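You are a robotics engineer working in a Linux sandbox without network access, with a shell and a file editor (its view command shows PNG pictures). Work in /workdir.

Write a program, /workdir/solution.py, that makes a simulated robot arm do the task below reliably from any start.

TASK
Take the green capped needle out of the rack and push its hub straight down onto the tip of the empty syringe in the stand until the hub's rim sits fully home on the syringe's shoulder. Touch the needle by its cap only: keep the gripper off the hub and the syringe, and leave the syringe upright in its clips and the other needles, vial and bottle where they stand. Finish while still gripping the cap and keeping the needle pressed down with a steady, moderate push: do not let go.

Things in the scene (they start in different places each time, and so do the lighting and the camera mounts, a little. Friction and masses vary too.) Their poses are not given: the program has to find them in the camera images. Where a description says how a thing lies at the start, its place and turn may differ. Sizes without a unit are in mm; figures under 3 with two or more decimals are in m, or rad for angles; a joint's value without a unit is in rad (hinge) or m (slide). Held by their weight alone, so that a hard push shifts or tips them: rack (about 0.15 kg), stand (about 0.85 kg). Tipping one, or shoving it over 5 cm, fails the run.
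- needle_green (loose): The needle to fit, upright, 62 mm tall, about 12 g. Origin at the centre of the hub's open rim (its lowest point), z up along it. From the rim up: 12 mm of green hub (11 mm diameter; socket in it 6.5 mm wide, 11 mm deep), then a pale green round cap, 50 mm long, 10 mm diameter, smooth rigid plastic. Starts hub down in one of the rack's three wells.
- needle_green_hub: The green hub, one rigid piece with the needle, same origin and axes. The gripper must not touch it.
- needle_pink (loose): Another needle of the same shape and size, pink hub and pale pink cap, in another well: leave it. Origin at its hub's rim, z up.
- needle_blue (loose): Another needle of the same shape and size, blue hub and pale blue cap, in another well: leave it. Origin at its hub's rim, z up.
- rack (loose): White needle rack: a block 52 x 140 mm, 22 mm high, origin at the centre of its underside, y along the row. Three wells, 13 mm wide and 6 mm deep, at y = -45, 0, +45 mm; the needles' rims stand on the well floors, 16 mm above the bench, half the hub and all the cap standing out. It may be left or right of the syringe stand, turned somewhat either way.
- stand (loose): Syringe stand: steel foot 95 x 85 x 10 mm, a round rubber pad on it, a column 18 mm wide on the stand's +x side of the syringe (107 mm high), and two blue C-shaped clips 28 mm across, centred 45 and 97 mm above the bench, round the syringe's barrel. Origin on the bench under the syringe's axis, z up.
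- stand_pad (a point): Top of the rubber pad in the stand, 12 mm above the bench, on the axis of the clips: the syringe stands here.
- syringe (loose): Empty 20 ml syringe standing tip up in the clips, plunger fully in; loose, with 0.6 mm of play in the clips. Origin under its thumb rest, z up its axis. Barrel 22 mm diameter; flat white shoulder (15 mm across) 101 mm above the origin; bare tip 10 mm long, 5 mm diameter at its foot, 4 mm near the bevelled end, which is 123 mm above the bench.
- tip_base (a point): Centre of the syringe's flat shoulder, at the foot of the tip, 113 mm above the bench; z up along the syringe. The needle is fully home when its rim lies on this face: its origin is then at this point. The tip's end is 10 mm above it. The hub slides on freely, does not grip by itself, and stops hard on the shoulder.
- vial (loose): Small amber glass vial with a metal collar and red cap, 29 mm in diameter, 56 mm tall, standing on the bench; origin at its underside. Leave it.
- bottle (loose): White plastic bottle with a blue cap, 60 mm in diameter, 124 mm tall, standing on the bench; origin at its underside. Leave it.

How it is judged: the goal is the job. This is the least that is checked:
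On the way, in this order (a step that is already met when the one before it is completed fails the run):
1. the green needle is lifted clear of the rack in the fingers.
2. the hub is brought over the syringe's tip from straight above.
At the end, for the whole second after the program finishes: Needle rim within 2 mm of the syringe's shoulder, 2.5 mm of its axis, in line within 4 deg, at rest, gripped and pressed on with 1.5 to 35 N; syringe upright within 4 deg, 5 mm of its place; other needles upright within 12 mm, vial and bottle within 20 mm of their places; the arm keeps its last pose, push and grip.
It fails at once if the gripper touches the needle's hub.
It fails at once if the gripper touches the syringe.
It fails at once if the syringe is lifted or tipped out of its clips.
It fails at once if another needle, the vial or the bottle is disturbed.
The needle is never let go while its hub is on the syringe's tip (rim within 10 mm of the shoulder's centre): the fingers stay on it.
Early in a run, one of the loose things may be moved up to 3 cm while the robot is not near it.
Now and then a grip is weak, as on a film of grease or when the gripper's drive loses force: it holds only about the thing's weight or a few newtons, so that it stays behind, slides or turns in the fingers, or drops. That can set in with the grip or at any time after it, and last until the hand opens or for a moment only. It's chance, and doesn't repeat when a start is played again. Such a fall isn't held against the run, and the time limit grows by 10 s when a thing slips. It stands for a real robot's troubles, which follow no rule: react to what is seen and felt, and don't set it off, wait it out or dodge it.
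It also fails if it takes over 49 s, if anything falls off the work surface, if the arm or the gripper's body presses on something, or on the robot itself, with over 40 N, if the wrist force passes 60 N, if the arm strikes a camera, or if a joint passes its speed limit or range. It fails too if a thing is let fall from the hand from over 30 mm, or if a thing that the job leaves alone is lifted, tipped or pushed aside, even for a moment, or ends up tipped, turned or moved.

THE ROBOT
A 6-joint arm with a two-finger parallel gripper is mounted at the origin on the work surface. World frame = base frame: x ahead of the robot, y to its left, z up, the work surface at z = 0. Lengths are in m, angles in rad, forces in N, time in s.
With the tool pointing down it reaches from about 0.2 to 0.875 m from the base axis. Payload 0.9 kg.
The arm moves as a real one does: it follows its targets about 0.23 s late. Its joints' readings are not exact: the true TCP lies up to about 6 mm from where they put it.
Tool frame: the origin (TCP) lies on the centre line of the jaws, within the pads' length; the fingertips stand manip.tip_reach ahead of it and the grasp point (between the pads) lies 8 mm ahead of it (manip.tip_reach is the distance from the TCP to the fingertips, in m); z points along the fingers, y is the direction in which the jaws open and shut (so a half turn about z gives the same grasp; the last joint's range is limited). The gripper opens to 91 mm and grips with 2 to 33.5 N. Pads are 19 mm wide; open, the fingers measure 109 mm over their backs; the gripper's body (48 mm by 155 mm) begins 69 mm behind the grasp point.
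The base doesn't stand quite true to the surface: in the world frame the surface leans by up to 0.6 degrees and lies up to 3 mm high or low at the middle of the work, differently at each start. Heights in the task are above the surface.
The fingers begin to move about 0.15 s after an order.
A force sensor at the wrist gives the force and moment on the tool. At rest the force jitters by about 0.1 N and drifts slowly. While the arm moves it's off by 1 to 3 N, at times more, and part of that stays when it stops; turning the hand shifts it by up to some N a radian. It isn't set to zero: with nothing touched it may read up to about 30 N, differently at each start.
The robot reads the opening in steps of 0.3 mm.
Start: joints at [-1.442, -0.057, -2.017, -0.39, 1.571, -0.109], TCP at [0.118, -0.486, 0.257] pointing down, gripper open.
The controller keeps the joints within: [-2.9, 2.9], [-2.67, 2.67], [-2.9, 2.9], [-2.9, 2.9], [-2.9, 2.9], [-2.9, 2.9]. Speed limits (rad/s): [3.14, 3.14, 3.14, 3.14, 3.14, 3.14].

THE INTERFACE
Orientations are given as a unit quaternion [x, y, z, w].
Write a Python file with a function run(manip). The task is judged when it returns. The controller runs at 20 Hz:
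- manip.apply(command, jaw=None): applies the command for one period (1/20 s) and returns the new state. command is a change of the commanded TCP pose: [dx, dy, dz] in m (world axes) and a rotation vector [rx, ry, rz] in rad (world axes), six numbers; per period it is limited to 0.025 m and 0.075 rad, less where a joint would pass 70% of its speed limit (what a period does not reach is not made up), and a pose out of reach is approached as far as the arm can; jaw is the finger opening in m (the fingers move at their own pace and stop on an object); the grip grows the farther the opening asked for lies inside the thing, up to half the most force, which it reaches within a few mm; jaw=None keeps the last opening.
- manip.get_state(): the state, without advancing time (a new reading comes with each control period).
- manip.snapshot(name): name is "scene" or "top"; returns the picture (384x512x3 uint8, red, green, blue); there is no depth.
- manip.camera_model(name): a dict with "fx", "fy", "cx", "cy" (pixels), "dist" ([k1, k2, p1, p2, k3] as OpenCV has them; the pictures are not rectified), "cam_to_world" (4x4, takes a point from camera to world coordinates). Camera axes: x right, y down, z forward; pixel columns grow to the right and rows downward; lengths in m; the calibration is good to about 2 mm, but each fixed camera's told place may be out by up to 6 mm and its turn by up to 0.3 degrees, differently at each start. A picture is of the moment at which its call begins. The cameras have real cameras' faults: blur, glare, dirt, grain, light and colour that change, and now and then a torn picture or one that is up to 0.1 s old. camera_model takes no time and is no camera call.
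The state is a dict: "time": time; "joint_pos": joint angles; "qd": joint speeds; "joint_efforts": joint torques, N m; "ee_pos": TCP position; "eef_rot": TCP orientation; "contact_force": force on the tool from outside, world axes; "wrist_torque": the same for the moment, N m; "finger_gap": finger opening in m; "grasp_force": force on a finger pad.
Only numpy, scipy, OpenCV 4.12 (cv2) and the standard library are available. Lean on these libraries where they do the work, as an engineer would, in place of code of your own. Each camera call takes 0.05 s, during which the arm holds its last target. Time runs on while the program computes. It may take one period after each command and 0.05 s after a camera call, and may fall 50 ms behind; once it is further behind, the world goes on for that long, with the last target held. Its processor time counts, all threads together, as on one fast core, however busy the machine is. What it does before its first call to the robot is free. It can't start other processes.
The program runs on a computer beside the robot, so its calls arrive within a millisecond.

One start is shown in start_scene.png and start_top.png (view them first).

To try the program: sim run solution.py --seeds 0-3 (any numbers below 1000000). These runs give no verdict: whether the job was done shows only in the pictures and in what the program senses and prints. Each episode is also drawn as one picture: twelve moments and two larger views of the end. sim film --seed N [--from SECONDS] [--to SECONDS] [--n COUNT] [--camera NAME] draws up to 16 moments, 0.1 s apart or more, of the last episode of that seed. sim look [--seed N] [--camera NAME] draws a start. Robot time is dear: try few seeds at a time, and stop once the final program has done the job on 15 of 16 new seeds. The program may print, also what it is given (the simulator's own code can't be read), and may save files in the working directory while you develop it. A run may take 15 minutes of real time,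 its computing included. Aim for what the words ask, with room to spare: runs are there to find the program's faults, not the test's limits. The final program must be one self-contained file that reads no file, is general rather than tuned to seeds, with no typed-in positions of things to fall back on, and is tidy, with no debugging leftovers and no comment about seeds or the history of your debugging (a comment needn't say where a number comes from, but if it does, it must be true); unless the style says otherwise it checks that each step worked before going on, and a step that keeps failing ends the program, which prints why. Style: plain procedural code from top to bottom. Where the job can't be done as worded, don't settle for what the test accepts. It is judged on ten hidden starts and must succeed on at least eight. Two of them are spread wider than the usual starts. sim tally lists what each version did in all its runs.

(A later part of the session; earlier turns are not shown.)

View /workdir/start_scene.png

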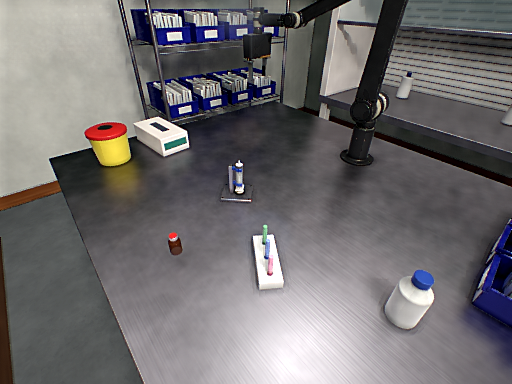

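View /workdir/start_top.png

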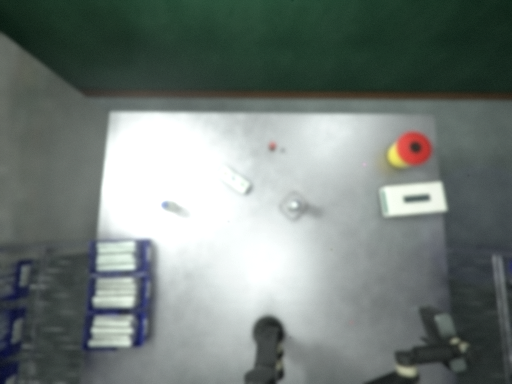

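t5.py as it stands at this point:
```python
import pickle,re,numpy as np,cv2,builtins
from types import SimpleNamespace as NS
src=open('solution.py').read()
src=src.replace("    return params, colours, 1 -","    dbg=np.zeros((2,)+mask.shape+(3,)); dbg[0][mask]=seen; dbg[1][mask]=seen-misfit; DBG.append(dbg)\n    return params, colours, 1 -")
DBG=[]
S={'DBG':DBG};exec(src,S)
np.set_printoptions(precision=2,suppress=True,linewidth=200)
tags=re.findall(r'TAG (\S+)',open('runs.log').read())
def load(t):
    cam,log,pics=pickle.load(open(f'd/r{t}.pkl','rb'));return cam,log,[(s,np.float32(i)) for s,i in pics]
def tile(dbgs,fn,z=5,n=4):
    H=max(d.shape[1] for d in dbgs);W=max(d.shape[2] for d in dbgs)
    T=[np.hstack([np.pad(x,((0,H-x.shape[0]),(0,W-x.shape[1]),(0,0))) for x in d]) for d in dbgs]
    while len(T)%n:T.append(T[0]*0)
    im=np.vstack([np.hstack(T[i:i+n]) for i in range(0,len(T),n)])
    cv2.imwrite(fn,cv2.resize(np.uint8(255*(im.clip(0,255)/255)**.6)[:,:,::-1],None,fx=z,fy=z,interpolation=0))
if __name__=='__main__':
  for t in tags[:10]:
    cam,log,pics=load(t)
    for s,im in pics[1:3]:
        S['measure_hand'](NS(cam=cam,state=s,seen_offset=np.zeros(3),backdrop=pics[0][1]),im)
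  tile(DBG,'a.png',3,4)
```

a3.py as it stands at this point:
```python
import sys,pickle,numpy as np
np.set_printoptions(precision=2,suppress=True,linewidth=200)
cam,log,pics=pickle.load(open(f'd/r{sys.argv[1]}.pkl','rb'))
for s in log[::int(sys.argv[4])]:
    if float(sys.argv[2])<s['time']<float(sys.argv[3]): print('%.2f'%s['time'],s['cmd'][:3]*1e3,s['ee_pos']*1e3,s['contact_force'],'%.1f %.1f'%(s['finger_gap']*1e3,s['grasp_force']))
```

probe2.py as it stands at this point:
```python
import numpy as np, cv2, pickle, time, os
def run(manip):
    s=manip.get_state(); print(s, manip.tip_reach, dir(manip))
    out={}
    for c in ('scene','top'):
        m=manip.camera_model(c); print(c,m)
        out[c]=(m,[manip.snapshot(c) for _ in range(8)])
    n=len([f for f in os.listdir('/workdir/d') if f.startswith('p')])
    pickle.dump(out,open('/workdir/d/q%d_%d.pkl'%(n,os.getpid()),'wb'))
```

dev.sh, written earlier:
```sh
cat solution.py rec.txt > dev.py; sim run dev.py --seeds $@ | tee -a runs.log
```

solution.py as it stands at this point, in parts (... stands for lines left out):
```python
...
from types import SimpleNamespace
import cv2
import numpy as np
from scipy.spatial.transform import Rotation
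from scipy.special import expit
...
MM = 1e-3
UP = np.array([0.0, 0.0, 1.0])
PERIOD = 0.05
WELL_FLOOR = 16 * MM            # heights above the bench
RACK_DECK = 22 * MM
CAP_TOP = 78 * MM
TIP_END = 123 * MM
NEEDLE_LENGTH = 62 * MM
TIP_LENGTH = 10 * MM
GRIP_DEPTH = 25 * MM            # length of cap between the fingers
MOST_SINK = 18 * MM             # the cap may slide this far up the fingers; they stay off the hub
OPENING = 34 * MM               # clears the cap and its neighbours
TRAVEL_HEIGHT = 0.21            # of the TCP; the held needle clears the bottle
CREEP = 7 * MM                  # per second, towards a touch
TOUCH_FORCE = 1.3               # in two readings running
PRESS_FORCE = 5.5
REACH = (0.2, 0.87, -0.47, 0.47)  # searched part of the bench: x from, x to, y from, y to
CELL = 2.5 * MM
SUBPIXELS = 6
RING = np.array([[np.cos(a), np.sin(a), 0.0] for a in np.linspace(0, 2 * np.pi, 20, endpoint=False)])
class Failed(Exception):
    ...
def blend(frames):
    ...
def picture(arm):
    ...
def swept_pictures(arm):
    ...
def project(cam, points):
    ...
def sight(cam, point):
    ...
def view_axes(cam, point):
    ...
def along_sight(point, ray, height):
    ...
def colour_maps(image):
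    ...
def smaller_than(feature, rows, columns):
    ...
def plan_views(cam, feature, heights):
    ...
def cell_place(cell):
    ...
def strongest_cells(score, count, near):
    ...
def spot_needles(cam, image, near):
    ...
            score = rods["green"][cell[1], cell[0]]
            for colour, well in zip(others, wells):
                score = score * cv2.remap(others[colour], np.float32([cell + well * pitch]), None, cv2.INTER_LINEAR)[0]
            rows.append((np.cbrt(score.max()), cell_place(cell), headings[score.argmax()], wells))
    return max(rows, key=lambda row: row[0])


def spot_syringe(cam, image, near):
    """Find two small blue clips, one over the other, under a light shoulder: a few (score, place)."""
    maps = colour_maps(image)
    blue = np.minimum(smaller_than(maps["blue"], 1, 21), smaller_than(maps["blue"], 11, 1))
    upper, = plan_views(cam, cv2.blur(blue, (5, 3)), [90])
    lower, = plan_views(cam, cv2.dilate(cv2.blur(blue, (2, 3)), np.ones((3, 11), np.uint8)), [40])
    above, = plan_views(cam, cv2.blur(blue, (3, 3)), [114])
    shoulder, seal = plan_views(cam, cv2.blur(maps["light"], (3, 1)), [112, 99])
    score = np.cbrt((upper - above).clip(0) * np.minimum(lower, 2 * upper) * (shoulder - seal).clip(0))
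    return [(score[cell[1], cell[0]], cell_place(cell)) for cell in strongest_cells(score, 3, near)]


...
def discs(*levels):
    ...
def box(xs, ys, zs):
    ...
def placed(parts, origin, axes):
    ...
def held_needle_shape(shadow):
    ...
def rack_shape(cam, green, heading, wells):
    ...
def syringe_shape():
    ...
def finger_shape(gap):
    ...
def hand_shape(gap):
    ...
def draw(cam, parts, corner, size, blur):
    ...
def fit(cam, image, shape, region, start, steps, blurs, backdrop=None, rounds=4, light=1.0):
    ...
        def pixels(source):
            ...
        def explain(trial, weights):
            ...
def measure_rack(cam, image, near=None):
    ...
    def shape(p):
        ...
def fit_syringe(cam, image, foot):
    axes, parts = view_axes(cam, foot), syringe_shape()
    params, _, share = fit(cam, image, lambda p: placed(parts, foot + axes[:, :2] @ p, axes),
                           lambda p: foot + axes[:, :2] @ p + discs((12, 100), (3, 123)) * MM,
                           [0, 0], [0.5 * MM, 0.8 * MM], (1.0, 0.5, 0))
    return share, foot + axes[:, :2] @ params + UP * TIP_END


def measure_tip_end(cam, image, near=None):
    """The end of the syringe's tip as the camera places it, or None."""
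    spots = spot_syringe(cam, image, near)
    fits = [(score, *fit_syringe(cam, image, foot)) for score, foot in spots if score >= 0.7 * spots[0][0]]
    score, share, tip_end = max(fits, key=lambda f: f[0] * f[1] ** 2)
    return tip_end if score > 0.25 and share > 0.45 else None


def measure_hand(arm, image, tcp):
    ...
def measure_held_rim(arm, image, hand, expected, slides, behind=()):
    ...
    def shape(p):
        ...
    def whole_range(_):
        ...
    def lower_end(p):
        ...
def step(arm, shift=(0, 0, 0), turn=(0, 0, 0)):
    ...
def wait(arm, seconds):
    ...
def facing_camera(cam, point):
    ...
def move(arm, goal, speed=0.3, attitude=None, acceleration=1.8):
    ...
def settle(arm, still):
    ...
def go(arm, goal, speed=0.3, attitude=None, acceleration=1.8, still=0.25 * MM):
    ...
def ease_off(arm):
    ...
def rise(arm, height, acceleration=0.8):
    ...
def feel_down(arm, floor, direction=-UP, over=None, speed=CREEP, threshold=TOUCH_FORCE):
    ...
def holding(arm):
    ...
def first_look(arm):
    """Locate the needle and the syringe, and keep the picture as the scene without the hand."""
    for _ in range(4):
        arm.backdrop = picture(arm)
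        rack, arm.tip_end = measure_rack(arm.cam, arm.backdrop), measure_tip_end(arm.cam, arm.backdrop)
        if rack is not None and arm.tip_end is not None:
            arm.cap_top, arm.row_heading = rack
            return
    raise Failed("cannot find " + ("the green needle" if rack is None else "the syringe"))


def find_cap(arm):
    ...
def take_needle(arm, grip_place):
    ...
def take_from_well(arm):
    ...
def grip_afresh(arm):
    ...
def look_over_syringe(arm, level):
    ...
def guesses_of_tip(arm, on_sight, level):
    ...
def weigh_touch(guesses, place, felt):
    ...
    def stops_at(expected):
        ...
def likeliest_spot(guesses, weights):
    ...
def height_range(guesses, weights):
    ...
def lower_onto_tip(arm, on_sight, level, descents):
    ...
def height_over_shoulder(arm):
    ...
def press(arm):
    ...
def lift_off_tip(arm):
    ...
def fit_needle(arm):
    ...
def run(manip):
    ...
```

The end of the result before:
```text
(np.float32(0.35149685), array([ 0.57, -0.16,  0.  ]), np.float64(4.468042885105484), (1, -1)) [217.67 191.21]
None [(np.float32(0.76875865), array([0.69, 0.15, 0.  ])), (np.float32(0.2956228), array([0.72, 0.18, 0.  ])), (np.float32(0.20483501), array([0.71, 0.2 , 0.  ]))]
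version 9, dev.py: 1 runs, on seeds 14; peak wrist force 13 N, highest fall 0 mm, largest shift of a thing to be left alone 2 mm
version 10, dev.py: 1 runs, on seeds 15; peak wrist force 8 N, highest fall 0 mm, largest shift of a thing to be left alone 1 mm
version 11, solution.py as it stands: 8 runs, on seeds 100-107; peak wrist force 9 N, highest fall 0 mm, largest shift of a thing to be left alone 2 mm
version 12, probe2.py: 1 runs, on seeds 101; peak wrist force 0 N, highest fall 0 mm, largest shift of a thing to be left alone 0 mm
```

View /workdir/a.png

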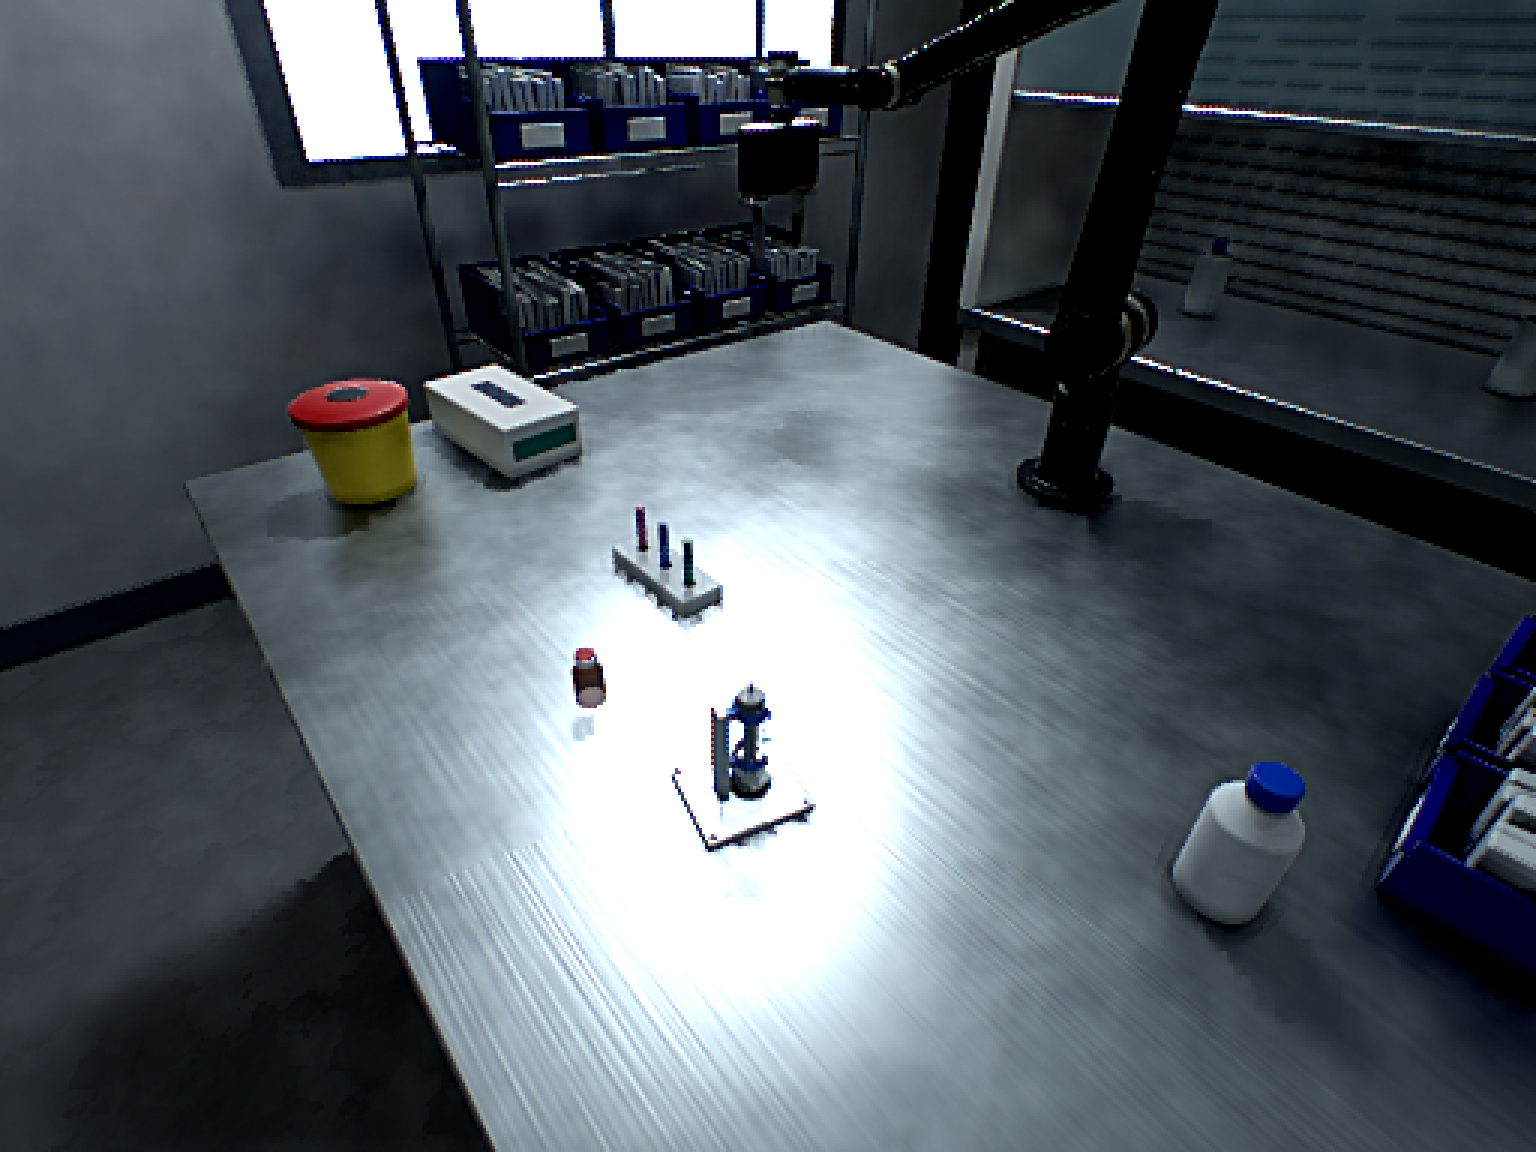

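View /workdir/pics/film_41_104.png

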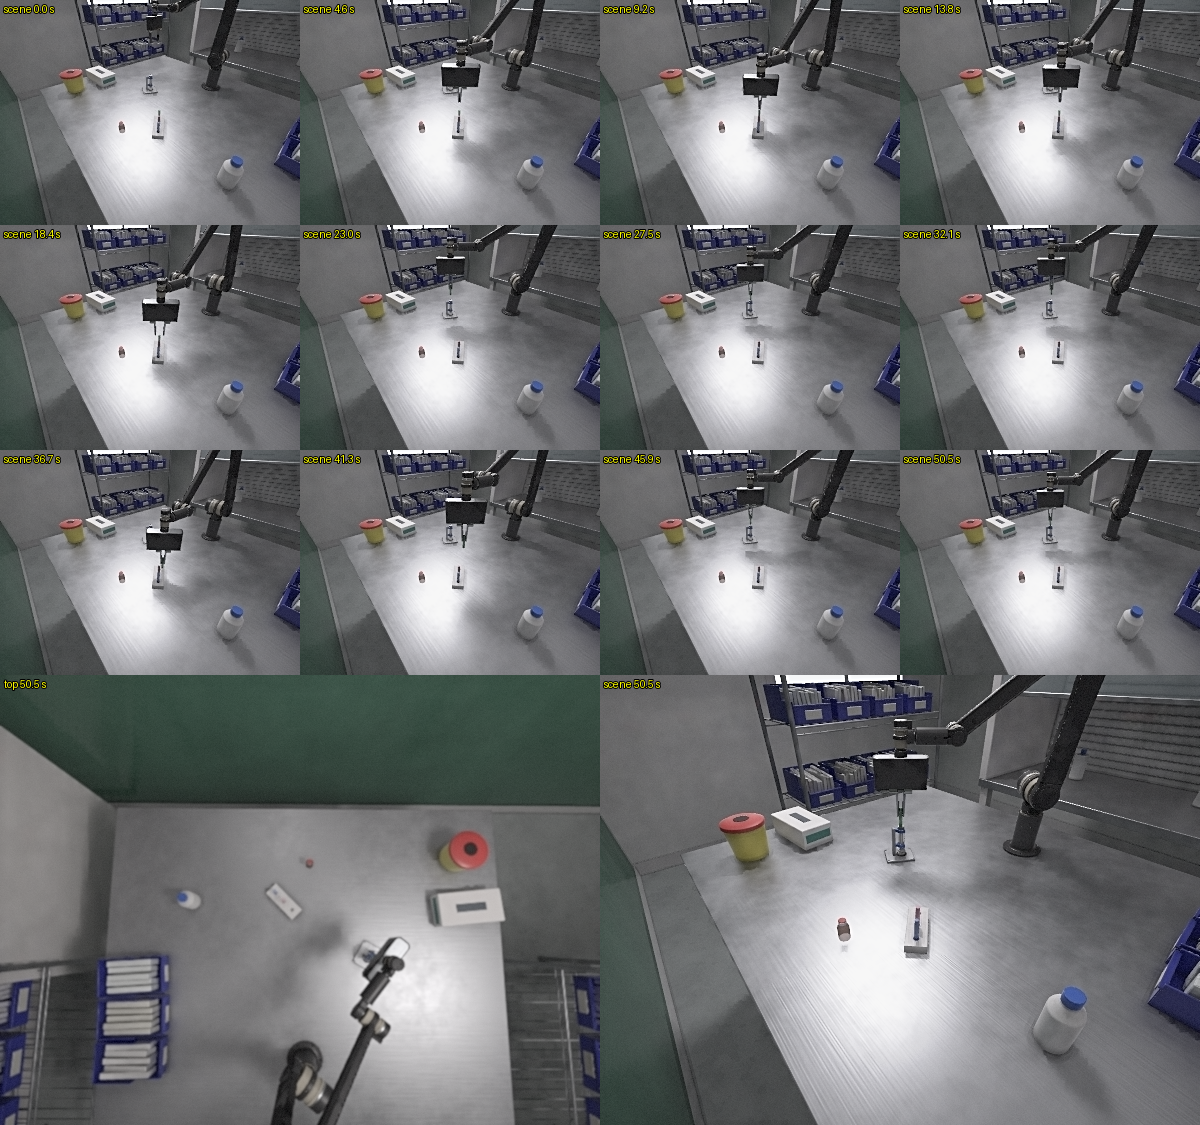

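```bash
cd /workdir; sim film --seed 104 --from 23 --to 32 --n 4 --camera scene >/dev/null; sh dev.sh 104; T=$(grep TAG runs.log | tail -1 | awk '{print $2}'); cat > t14.py <<'E'
from t5 import *
import sys
cam,log,pics=load(sys.argv[1])
for s,im in pics[:3]:
    im=np.float32(s.get('still',im))
    r=S['spot_needles'](cam,im,None);print(s['time'],r,S['measure_rack'](cam,im)[0]*1e3)
tile(DBG,'a.png',10,3)
E
python3 t14.py $T; python3 a3.py $T 4 32 10
```

View /workdir/a.png

```text
seed 104: ran (2.94 s, 0.64 s of it while the program computed)
  peaks (forces smoothed over 0.04 s; joint_speed as a share of its limit): {'wrist_N': 0.01, 'joint_speed': 0.0}
    Stopped: cannot find the green needle
    TAG 95003_0
1 run
Traceback (most recent call last):
  File "/workdir/t14.py", line 6, in <module>
    r=S['spot_needles'](cam,im,None);print(s['time'],r,S['measure_rack'](cam,im)[0]*1e3)
                                                       ~~~~~~~~~~~~~~~~~~~~~~~~~^^^
TypeError: 'NoneType' object is not subscriptable
```

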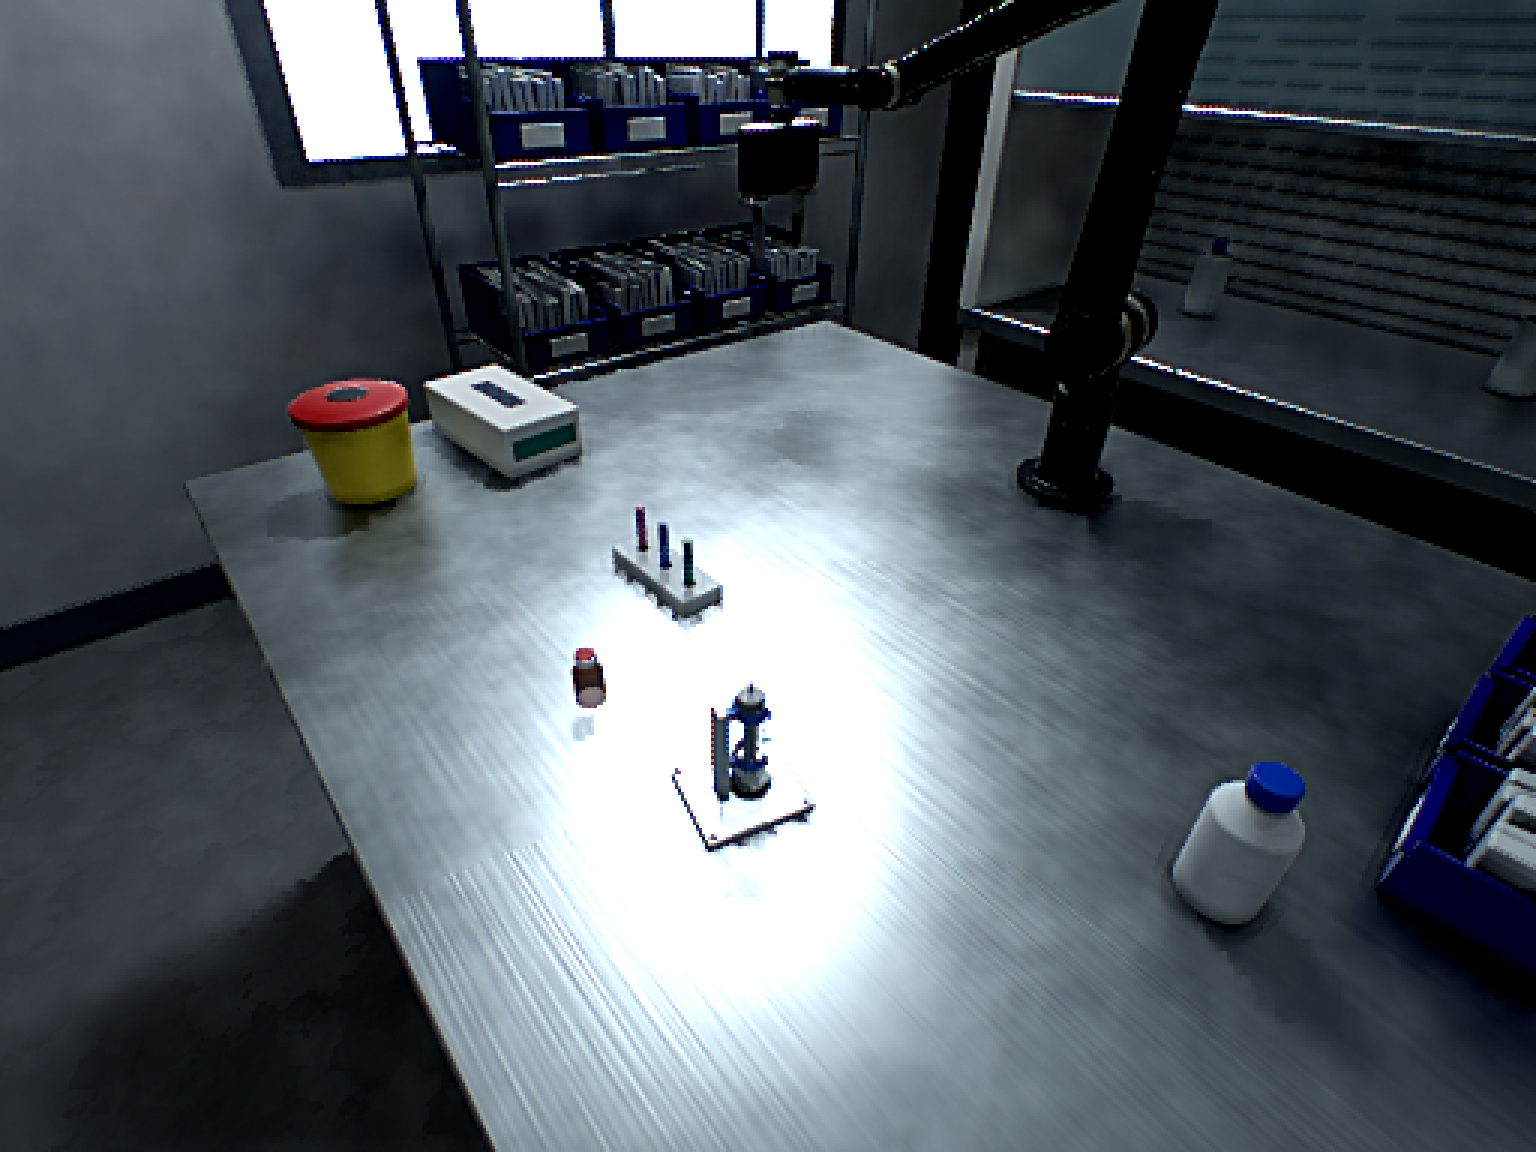

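```bash
cd /workdir; mkdir -p q; cat > probe2.py <<'E'
import pickle, os
def run(manip):
    m=manip.camera_model('scene'); ims=[manip.snapshot('scene') for _ in range(5)]
    tag='%d'%(m['cam_to_world'][0,3]*1e6); print('TAG',tag)
    pickle.dump({'scene':(m,ims)},open('/workdir/q/%s.pkl'%tag,'wb'))
E
sim run probe2.py --seeds 20-51 | grep -c TAG
cat > ds.py <<'E'
from t5 import *
import glob
D=[]
for f in sorted(glob.glob('d/p*'))+glob.glob('d/q*')+sorted(glob.glob('q/*')):
    cam,ims=pickle.load(open(f,'rb'))['scene'];D.append((cam,S['blend'](ims[:5])))
for t in tags[14:]:
    cam,log,pics=load(t)
    if not any(np.allclose(cam['cam_to_world'],c['cam_to_world']) for c,_ in D): D.append((cam,pics[0][1]))
def sheet(items,fn,n=9,h=30,z=3):
    o=[]
    for i,(cam,im,P) in enumerate(items):
        u,v=S['project'](cam,P[0]-[0,0,.04]).round().astype(int)
        c=np.pad(im,((60,60),(60,60),(0,0)))[v+60-h:v+60+h,u+60-h-4:u+60+h+4,::-1]
        c=cv2.resize(np.uint8(255*(c/255)**.7),None,fx=z,fy=z,interpolation=0)
        for p in P:
            q=(S['project'](cam,p)-[u-h-4,v-h]+.5)*z;cv2.circle(c,tuple(q.astype(int).tolist()),2,(0,255,255),-1)
        cv2.putText(c,str(i),(2,14),0,.5,(0,0,255),2);o.append(c)
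    while len(o)%n:o.append(o[0]*0)
    cv2.imwrite(fn,np.vstack([np.hstack(o[i:i+n]) for i in range(0,len(o),n)]))
if __name__=='__main__':
    A=[];B=[]
    for i,(cam,im) in enumerate(D):
        r=S['spot_needles'](cam,im,None);m=S['measure_rack'](cam,im);t=S['measure_tip_end'](cam,im);sp=S['spot_syringe'](cam,im,None)
        print(i,'%.2f'%r[0],r[1],round(np.degrees(r[2])),None if m is None else ((m[0]-r[1])[:2]*1e3),'|',['%.2f'%x[0] for x in sp],t)
        A.append((cam,im,[r[1]+[0,0,.078] if m is None else m[0]]));B.append((cam,im,[t if t is not None else sp[0][1]+[0,0,.123]]))
    sheet(A,'a.png');sheet(B,'b.png')
E
python3 ds.py
```

View /workdir/a.png

View /workdir/b.png

```text
32
0 0.54 [ 0.5 -0.3  0. ] 110 [5.88 7.91] | ['1.12', '0.19', '0.16'] [0.58 0.15 0.12]
1 0.58 [0.53 0.23 0.  ] 270 [-0.09  0.78] | ['0.71', '0.16', '0.15'] [ 0.59 -0.2   0.12]
2 0.68 [0.65 0.08 0.  ] 36 [0.16 0.68] | ['0.90', '0.35', '0.18'] [ 0.52 -0.17  0.12]
3 0.47 [0.57 0.21 0.  ] 238 [3.12 1.83] | ['0.76', '0.18', '0.15'] [ 0.53 -0.12  0.12]
4 0.52 [ 0.41 -0.21  0.  ] 78 [ 0.44 -0.77] | ['0.96', '0.21', '0.20'] [0.5  0.28 0.12]
5 0.50 [0.58 0.19 0.  ] 264 [-1.79 -0.77] | ['0.75', '0.32', '0.09'] [ 0.7  -0.15  0.12]
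6 0.33 [ 0.57 -0.26  0.  ] 286 [ 0.66 -0.54] | ['0.72', '0.21', '0.10'] [0.54 0.09 0.12]
7 0.55 [0.61 0.16 0.  ] 250 [2.59 1.39] | ['0.90', '0.47', '0.26'] [ 0.56 -0.29  0.12]
8 0.53 [0.49 0.28 0.  ] 270 [0.76 0.06] | ['0.98', '0.26', '0.22'] [ 0.57 -0.11  0.12]
9 0.62 [0.33 0.37 0.  ] 312 [-2.01  0.67] | ['0.71', '0.21', '0.21'] [ 0.59 -0.06  0.12]
10 0.64 [ 0.66 -0.14  0.  ] 268 [0.41 0.25] | ['0.78', '0.21', '0.18'] [0.61 0.24 0.12]
11 0.52 [ 0.51 -0.11  0.  ] 290 [1.67 1.85] | ['0.60', '0.16', '0.14'] [0.53 0.14 0.12]
12 0.35 [ 0.57 -0.16  0.  ] 256 None | ['0.77', '0.30', '0.20'] [0.68 0.15 0.12]
13 0.51 [0.51 0.25 0.  ] 290 [-1.96 -1.09] | ['0.57', '0.14', '0.13'] [ 0.64 -0.14  0.12]
14 0.57 [0.61 0.07 0.  ] 36 [-1.   -1.58] | ['0.95', '0.19', '0.19'] [ 0.43 -0.29  0.12]
15 0.59 [0.63 0.18 0.  ] 94 [-2.88 -0.21] | ['0.99', '0.21', '0.13'] [ 0.49 -0.25  0.12]
16 0.56 [0.43 0.3  0.  ] 88 [-3.06 -0.68] | ['0.37', '0.35', '0.11'] [ 0.53 -0.12  0.12]
17 0.60 [0.45 0.09 0.  ] 106 [1.87 0.62] | ['0.86', '0.30', '0.15'] [ 0.58 -0.21  0.12]
18 0.33 [ 0.52 -0.28  0.  ] 252 [-0.01 -1.69] | ['0.44', '0.17', '0.17'] [0.58 0.07 0.12]
19 0.63 [0.54 0.4  0.  ] 266 [-1.69  1.92] | ['1.16', '0.28', '0.17'] [ 0.51 -0.04  0.12]
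20 0.68 [0.54 0.19 0.  ] 276 [-0.39 -0.05] | ['0.88', '0.26', '0.20'] [ 0.53 -0.23  0.12]
21 0.37 [0.54 0.23 0.  ] 288 [-4.11 -1.72] | ['0.66', '0.35', '0.18'] [ 0.63 -0.27  0.12]
22 0.57 [ 0.55 -0.27  0.  ] 80 [2.15 4.17] | ['1.01', '0.30', '0.24'] [0.66 0.15 0.12]
23 0.52 [0.53 0.22 0.  ] 102 [-5.29 -1.82] | ['0.91', '0.24', '0.12'] [ 0.43 -0.09  0.12]
24 0.60 [0.63 0.24 0.  ] 254 [0.49 0.06] | ['1.04', '0.28', '0.19'] [ 0.65 -0.15  0.12]
25 0.54 [0.66 0.1  0.  ] 40 [-0.4   0.97] | ['0.68', '0.28', '0.28'] [ 0.52 -0.16  0.12]
26 0.62 [0.59 0.35 0.  ] 300 [-0.85  0.6 ] | ['0.62', '0.24', '0.23'] [ 0.53 -0.06  0.12]
27 0.61 [0.63 0.11 0.  ] 262 [-2.13 -2.22] | ['0.95', '0.29', '0.28'] [ 0.47 -0.21  0.12]
28 0.49 [ 0.57 -0.33  0.  ] 88 [ 5.11 12.88] | ['0.36', '0.22', '0.21'] [ 0.57 -0.4   0.12]
29 0.53 [ 0.46 -0.14  0.  ] 82 [2.57 1.52] | ['0.98', '0.21', '0.18'] [0.47 0.26 0.12]
30 0.49 [0.55 0.21 0.  ] 248 [-4.04 -3.68] | ['0.67', '0.17', '0.07'] [ 0.48 -0.2   0.12]
31 0.61 [0.62 0.2  0.  ] 270 [0.2 0.6] | ['0.89', '0.31', '0.19'] [ 0.6  -0.17  0.12]
32 0.55 [0.64 0.05 0.  ] 258 [-0.44  2.59] | ['0.64', '0.24', '0.24'] [ 0.57 -0.34  0.12]
33 0.64 [0.56 0.06 0.  ] 100 [ 0.12 -0.11] | ['0.88', '0.23', '0.23'] [ 0.49 -0.25  0.12]
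34 0.46 [ 0.51 -0.11  0.  ] 84 [1.36 0.73] | ['0.78', '0.16', '0.12'] [0.6  0.19 0.12]
35 0.33 [ 0.5  -0.16  0.  ] 62 [-4.95 -1.68] | ['0.78', '0.75', '0.25'] [0.6  0.17 0.12]
36 0.55 [ 0.66 -0.26  0.  ] 90 [4.07 9.19] | ['1.06', '0.27', '0.18'] [0.59 0.13 0.12]
37 0.50 [ 0.4  -0.28  0.  ] 300 [-2.18 -4.83] | ['0.41', '0.12', '0.11'] [0.39 0.12 0.12]
38 0.56 [ 0.65 -0.2   0.  ] 266 [1.81 2.64] | ['0.98', '0.22', '0.20'] [0.58 0.2  0.12]
39 0.57 [ 0.55 -0.32  0.  ] 288 [3.86 5.83] | ['1.10', '0.34', '0.30'] [0.59 0.11 0.12]
40 0.46 [0.53 0.03 0.  ] 120 [-0.22  0.1 ] | ['0.57', '0.17', '0.09'] [ 0.54 -0.23  0.12]
41 0.49 [ 0.57 -0.04  0.  ] 282 [-1.85 -4.16] | ['0.69', '0.20', '0.12'] [0.4  0.24 0.12]
42 0.24 [ 0.6  -0.23  0.  ] 58 [ 4.56 -5.15] | ['0.88', '0.19', '0.15'] [0.65 0.14 0.12]
43 0.37 [0.5  0.08 0.  ] 84 [1.37 0.22] | ['0.55', '0.15', '0.09'] [ 0.6  -0.32  0.12]
44 0.51 [0.45 0.18 0.  ] 106 [1.52 1.28] | ['0.75', '0.24', '0.22'] [ 0.51 -0.12  0.12]
45 0.52 [ 0.46 -0.15  0.  ] 252 [ 0.32 -1.65] | ['1.18', '0.29', '0.15'] [0.45 0.28 0.12]
46 0.50 [ 0.57 -0.08  0.  ] 92 [-1.27 -2.65] | ['0.90', '0.22', '0.15'] [0.57 0.3  0.12]
47 0.47 [ 0.53 -0.3   0.  ] 112 [2.45 2.46] | ['0.86', '0.28', '0.18'] [0.51 0.1  0.12]
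48 0.65 [0.52 0.23 0.  ] 238 [0.26 0.04] | ['0.96', '0.20', '0.11'] [ 0.44 -0.25  0.12]
49 0.21 [ 0.38 -0.24  0.  ] 34 None | ['0.58', '0.36', '0.16'] [ 0.36 -0.23  0.12]
```

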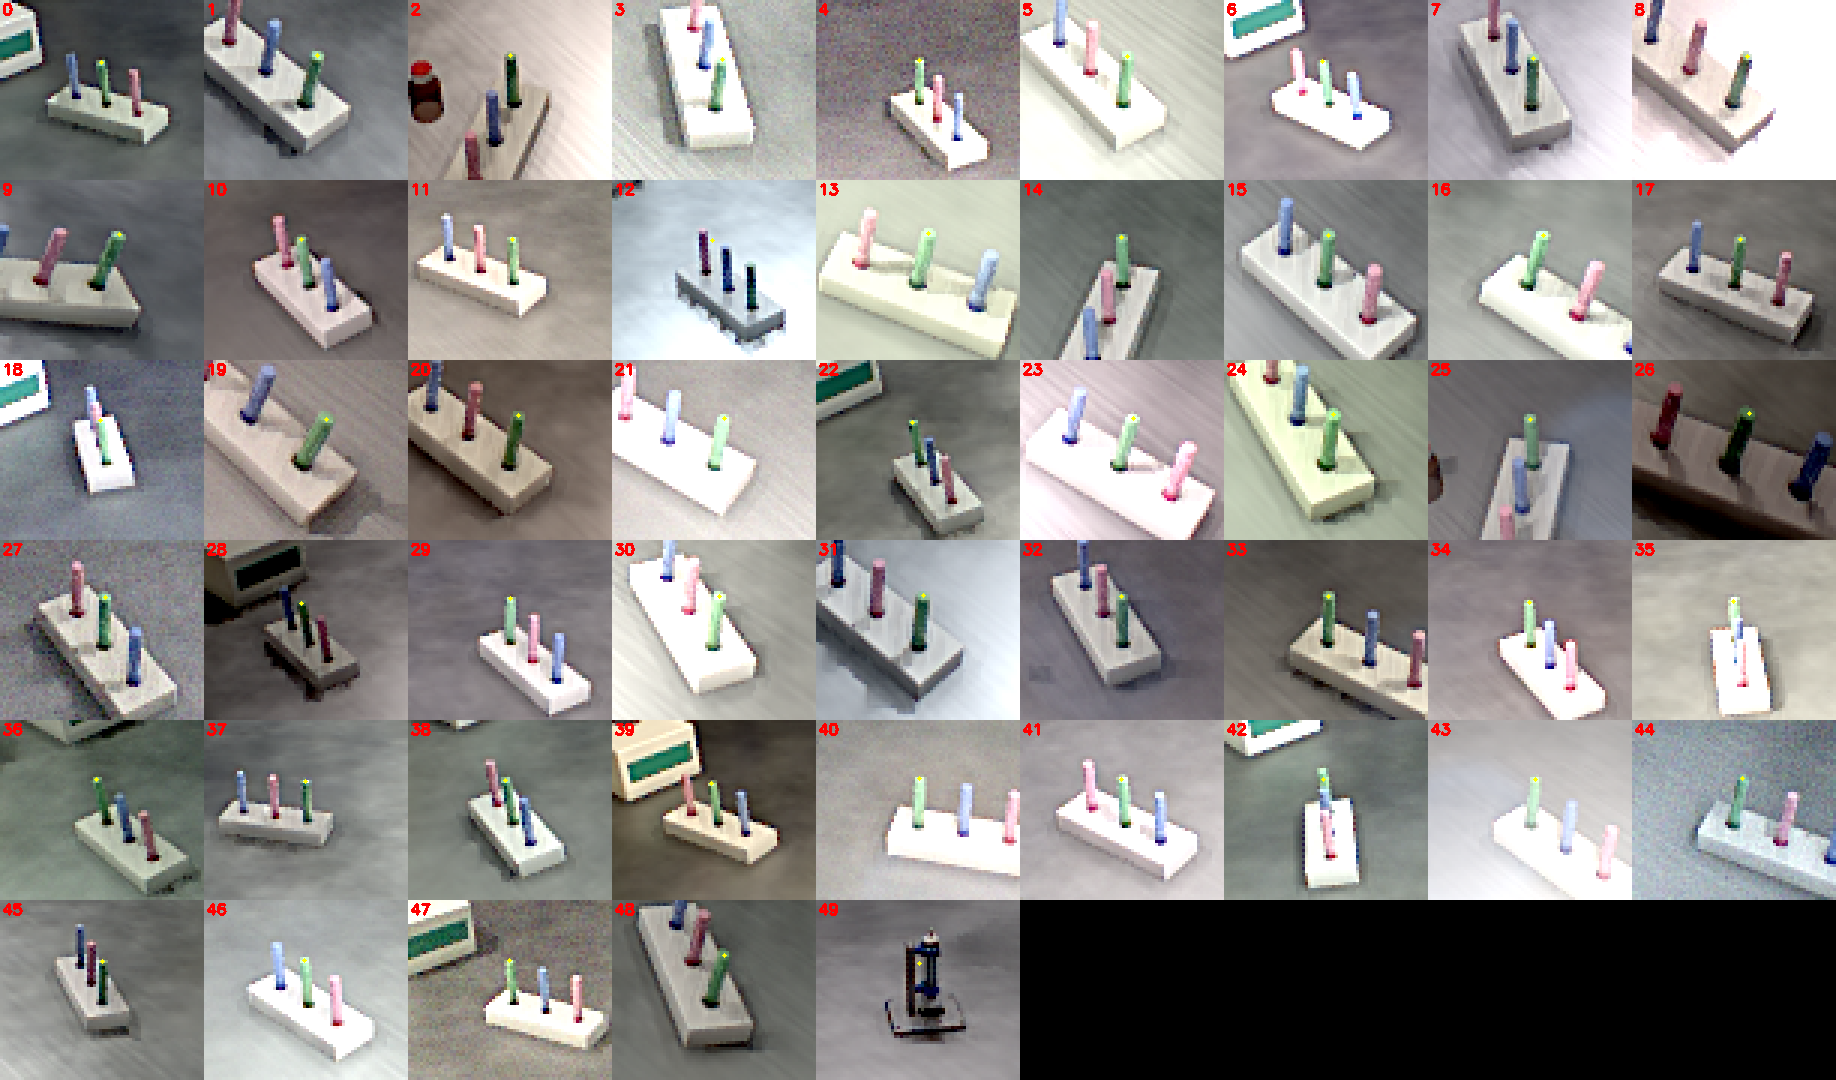

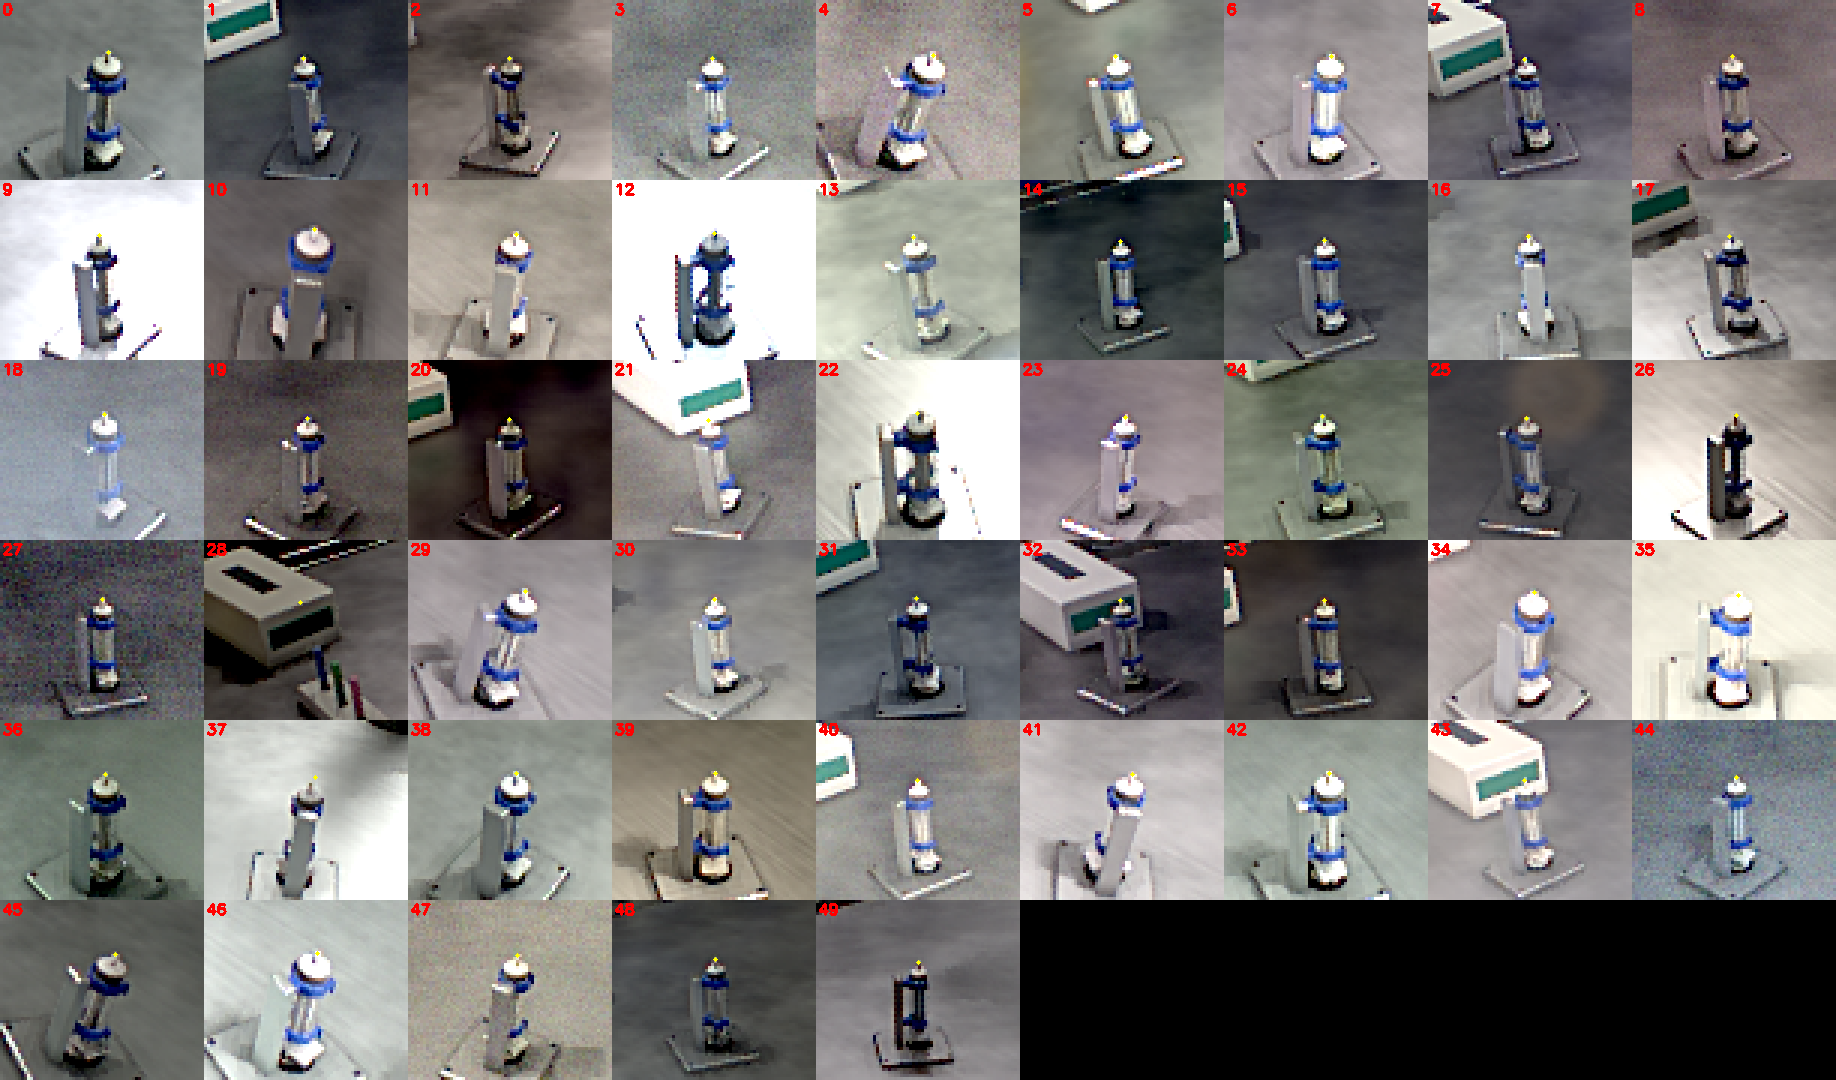

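```bash
cd /workdir; cp solution.py v11.py; cat > t15.py <<'E'
from ds import *
cv2.imwrite('a.png',np.hstack([cv2.resize(np.uint8(255*(D[i][1][90:330,120:420,::-1]/255)**.6),None,fx=3,fy=3,interpolation=0) for i in (28,49)]))
A=[]
for i in (37,21,43,32,16,12,26,49,18,41,9,22):
    cam,im=D[i];sp=S['spot_syringe'](cam,im,None);print(i,S['fit_syringe'](cam,im,sp[0][1]));A.append(DBG[-1])
tile(A,'b.png',12,4)
E
python3 t15.py
```

View /workdir/a.png

View /workdir/b.png

```text
37 (np.float64(0.6841685205264236), array([0.39, 0.12, 0.12]))
21 (np.float64(0.712605539168742), array([ 0.63, -0.27,  0.12]))
43 (np.float64(0.6769334842410175), array([ 0.6 , -0.32,  0.12]))
32 (np.float64(0.7344651277947187), array([ 0.57, -0.34,  0.12]))
16 (np.float64(0.3761533447920147), array([ 0.52, -0.12,  0.12]))
12 (np.float64(0.7527264221190565), array([0.68, 0.15, 0.12]))
26 (np.float64(0.9024925848901943), array([ 0.53, -0.06,  0.12]))
49 (np.float64(0.8167570876401429), array([ 0.36, -0.23,  0.12]))
18 (np.float64(0.8922804799201658), array([0.58, 0.07, 0.12]))
41 (np.float64(0.7698770757947796), array([0.4 , 0.24, 0.12]))
9 (np.float64(0.8680374861090439), array([ 0.59, -0.06,  0.12]))
22 (np.float64(0.6318694451097671), array([0.66, 0.15, 0.12]))
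```

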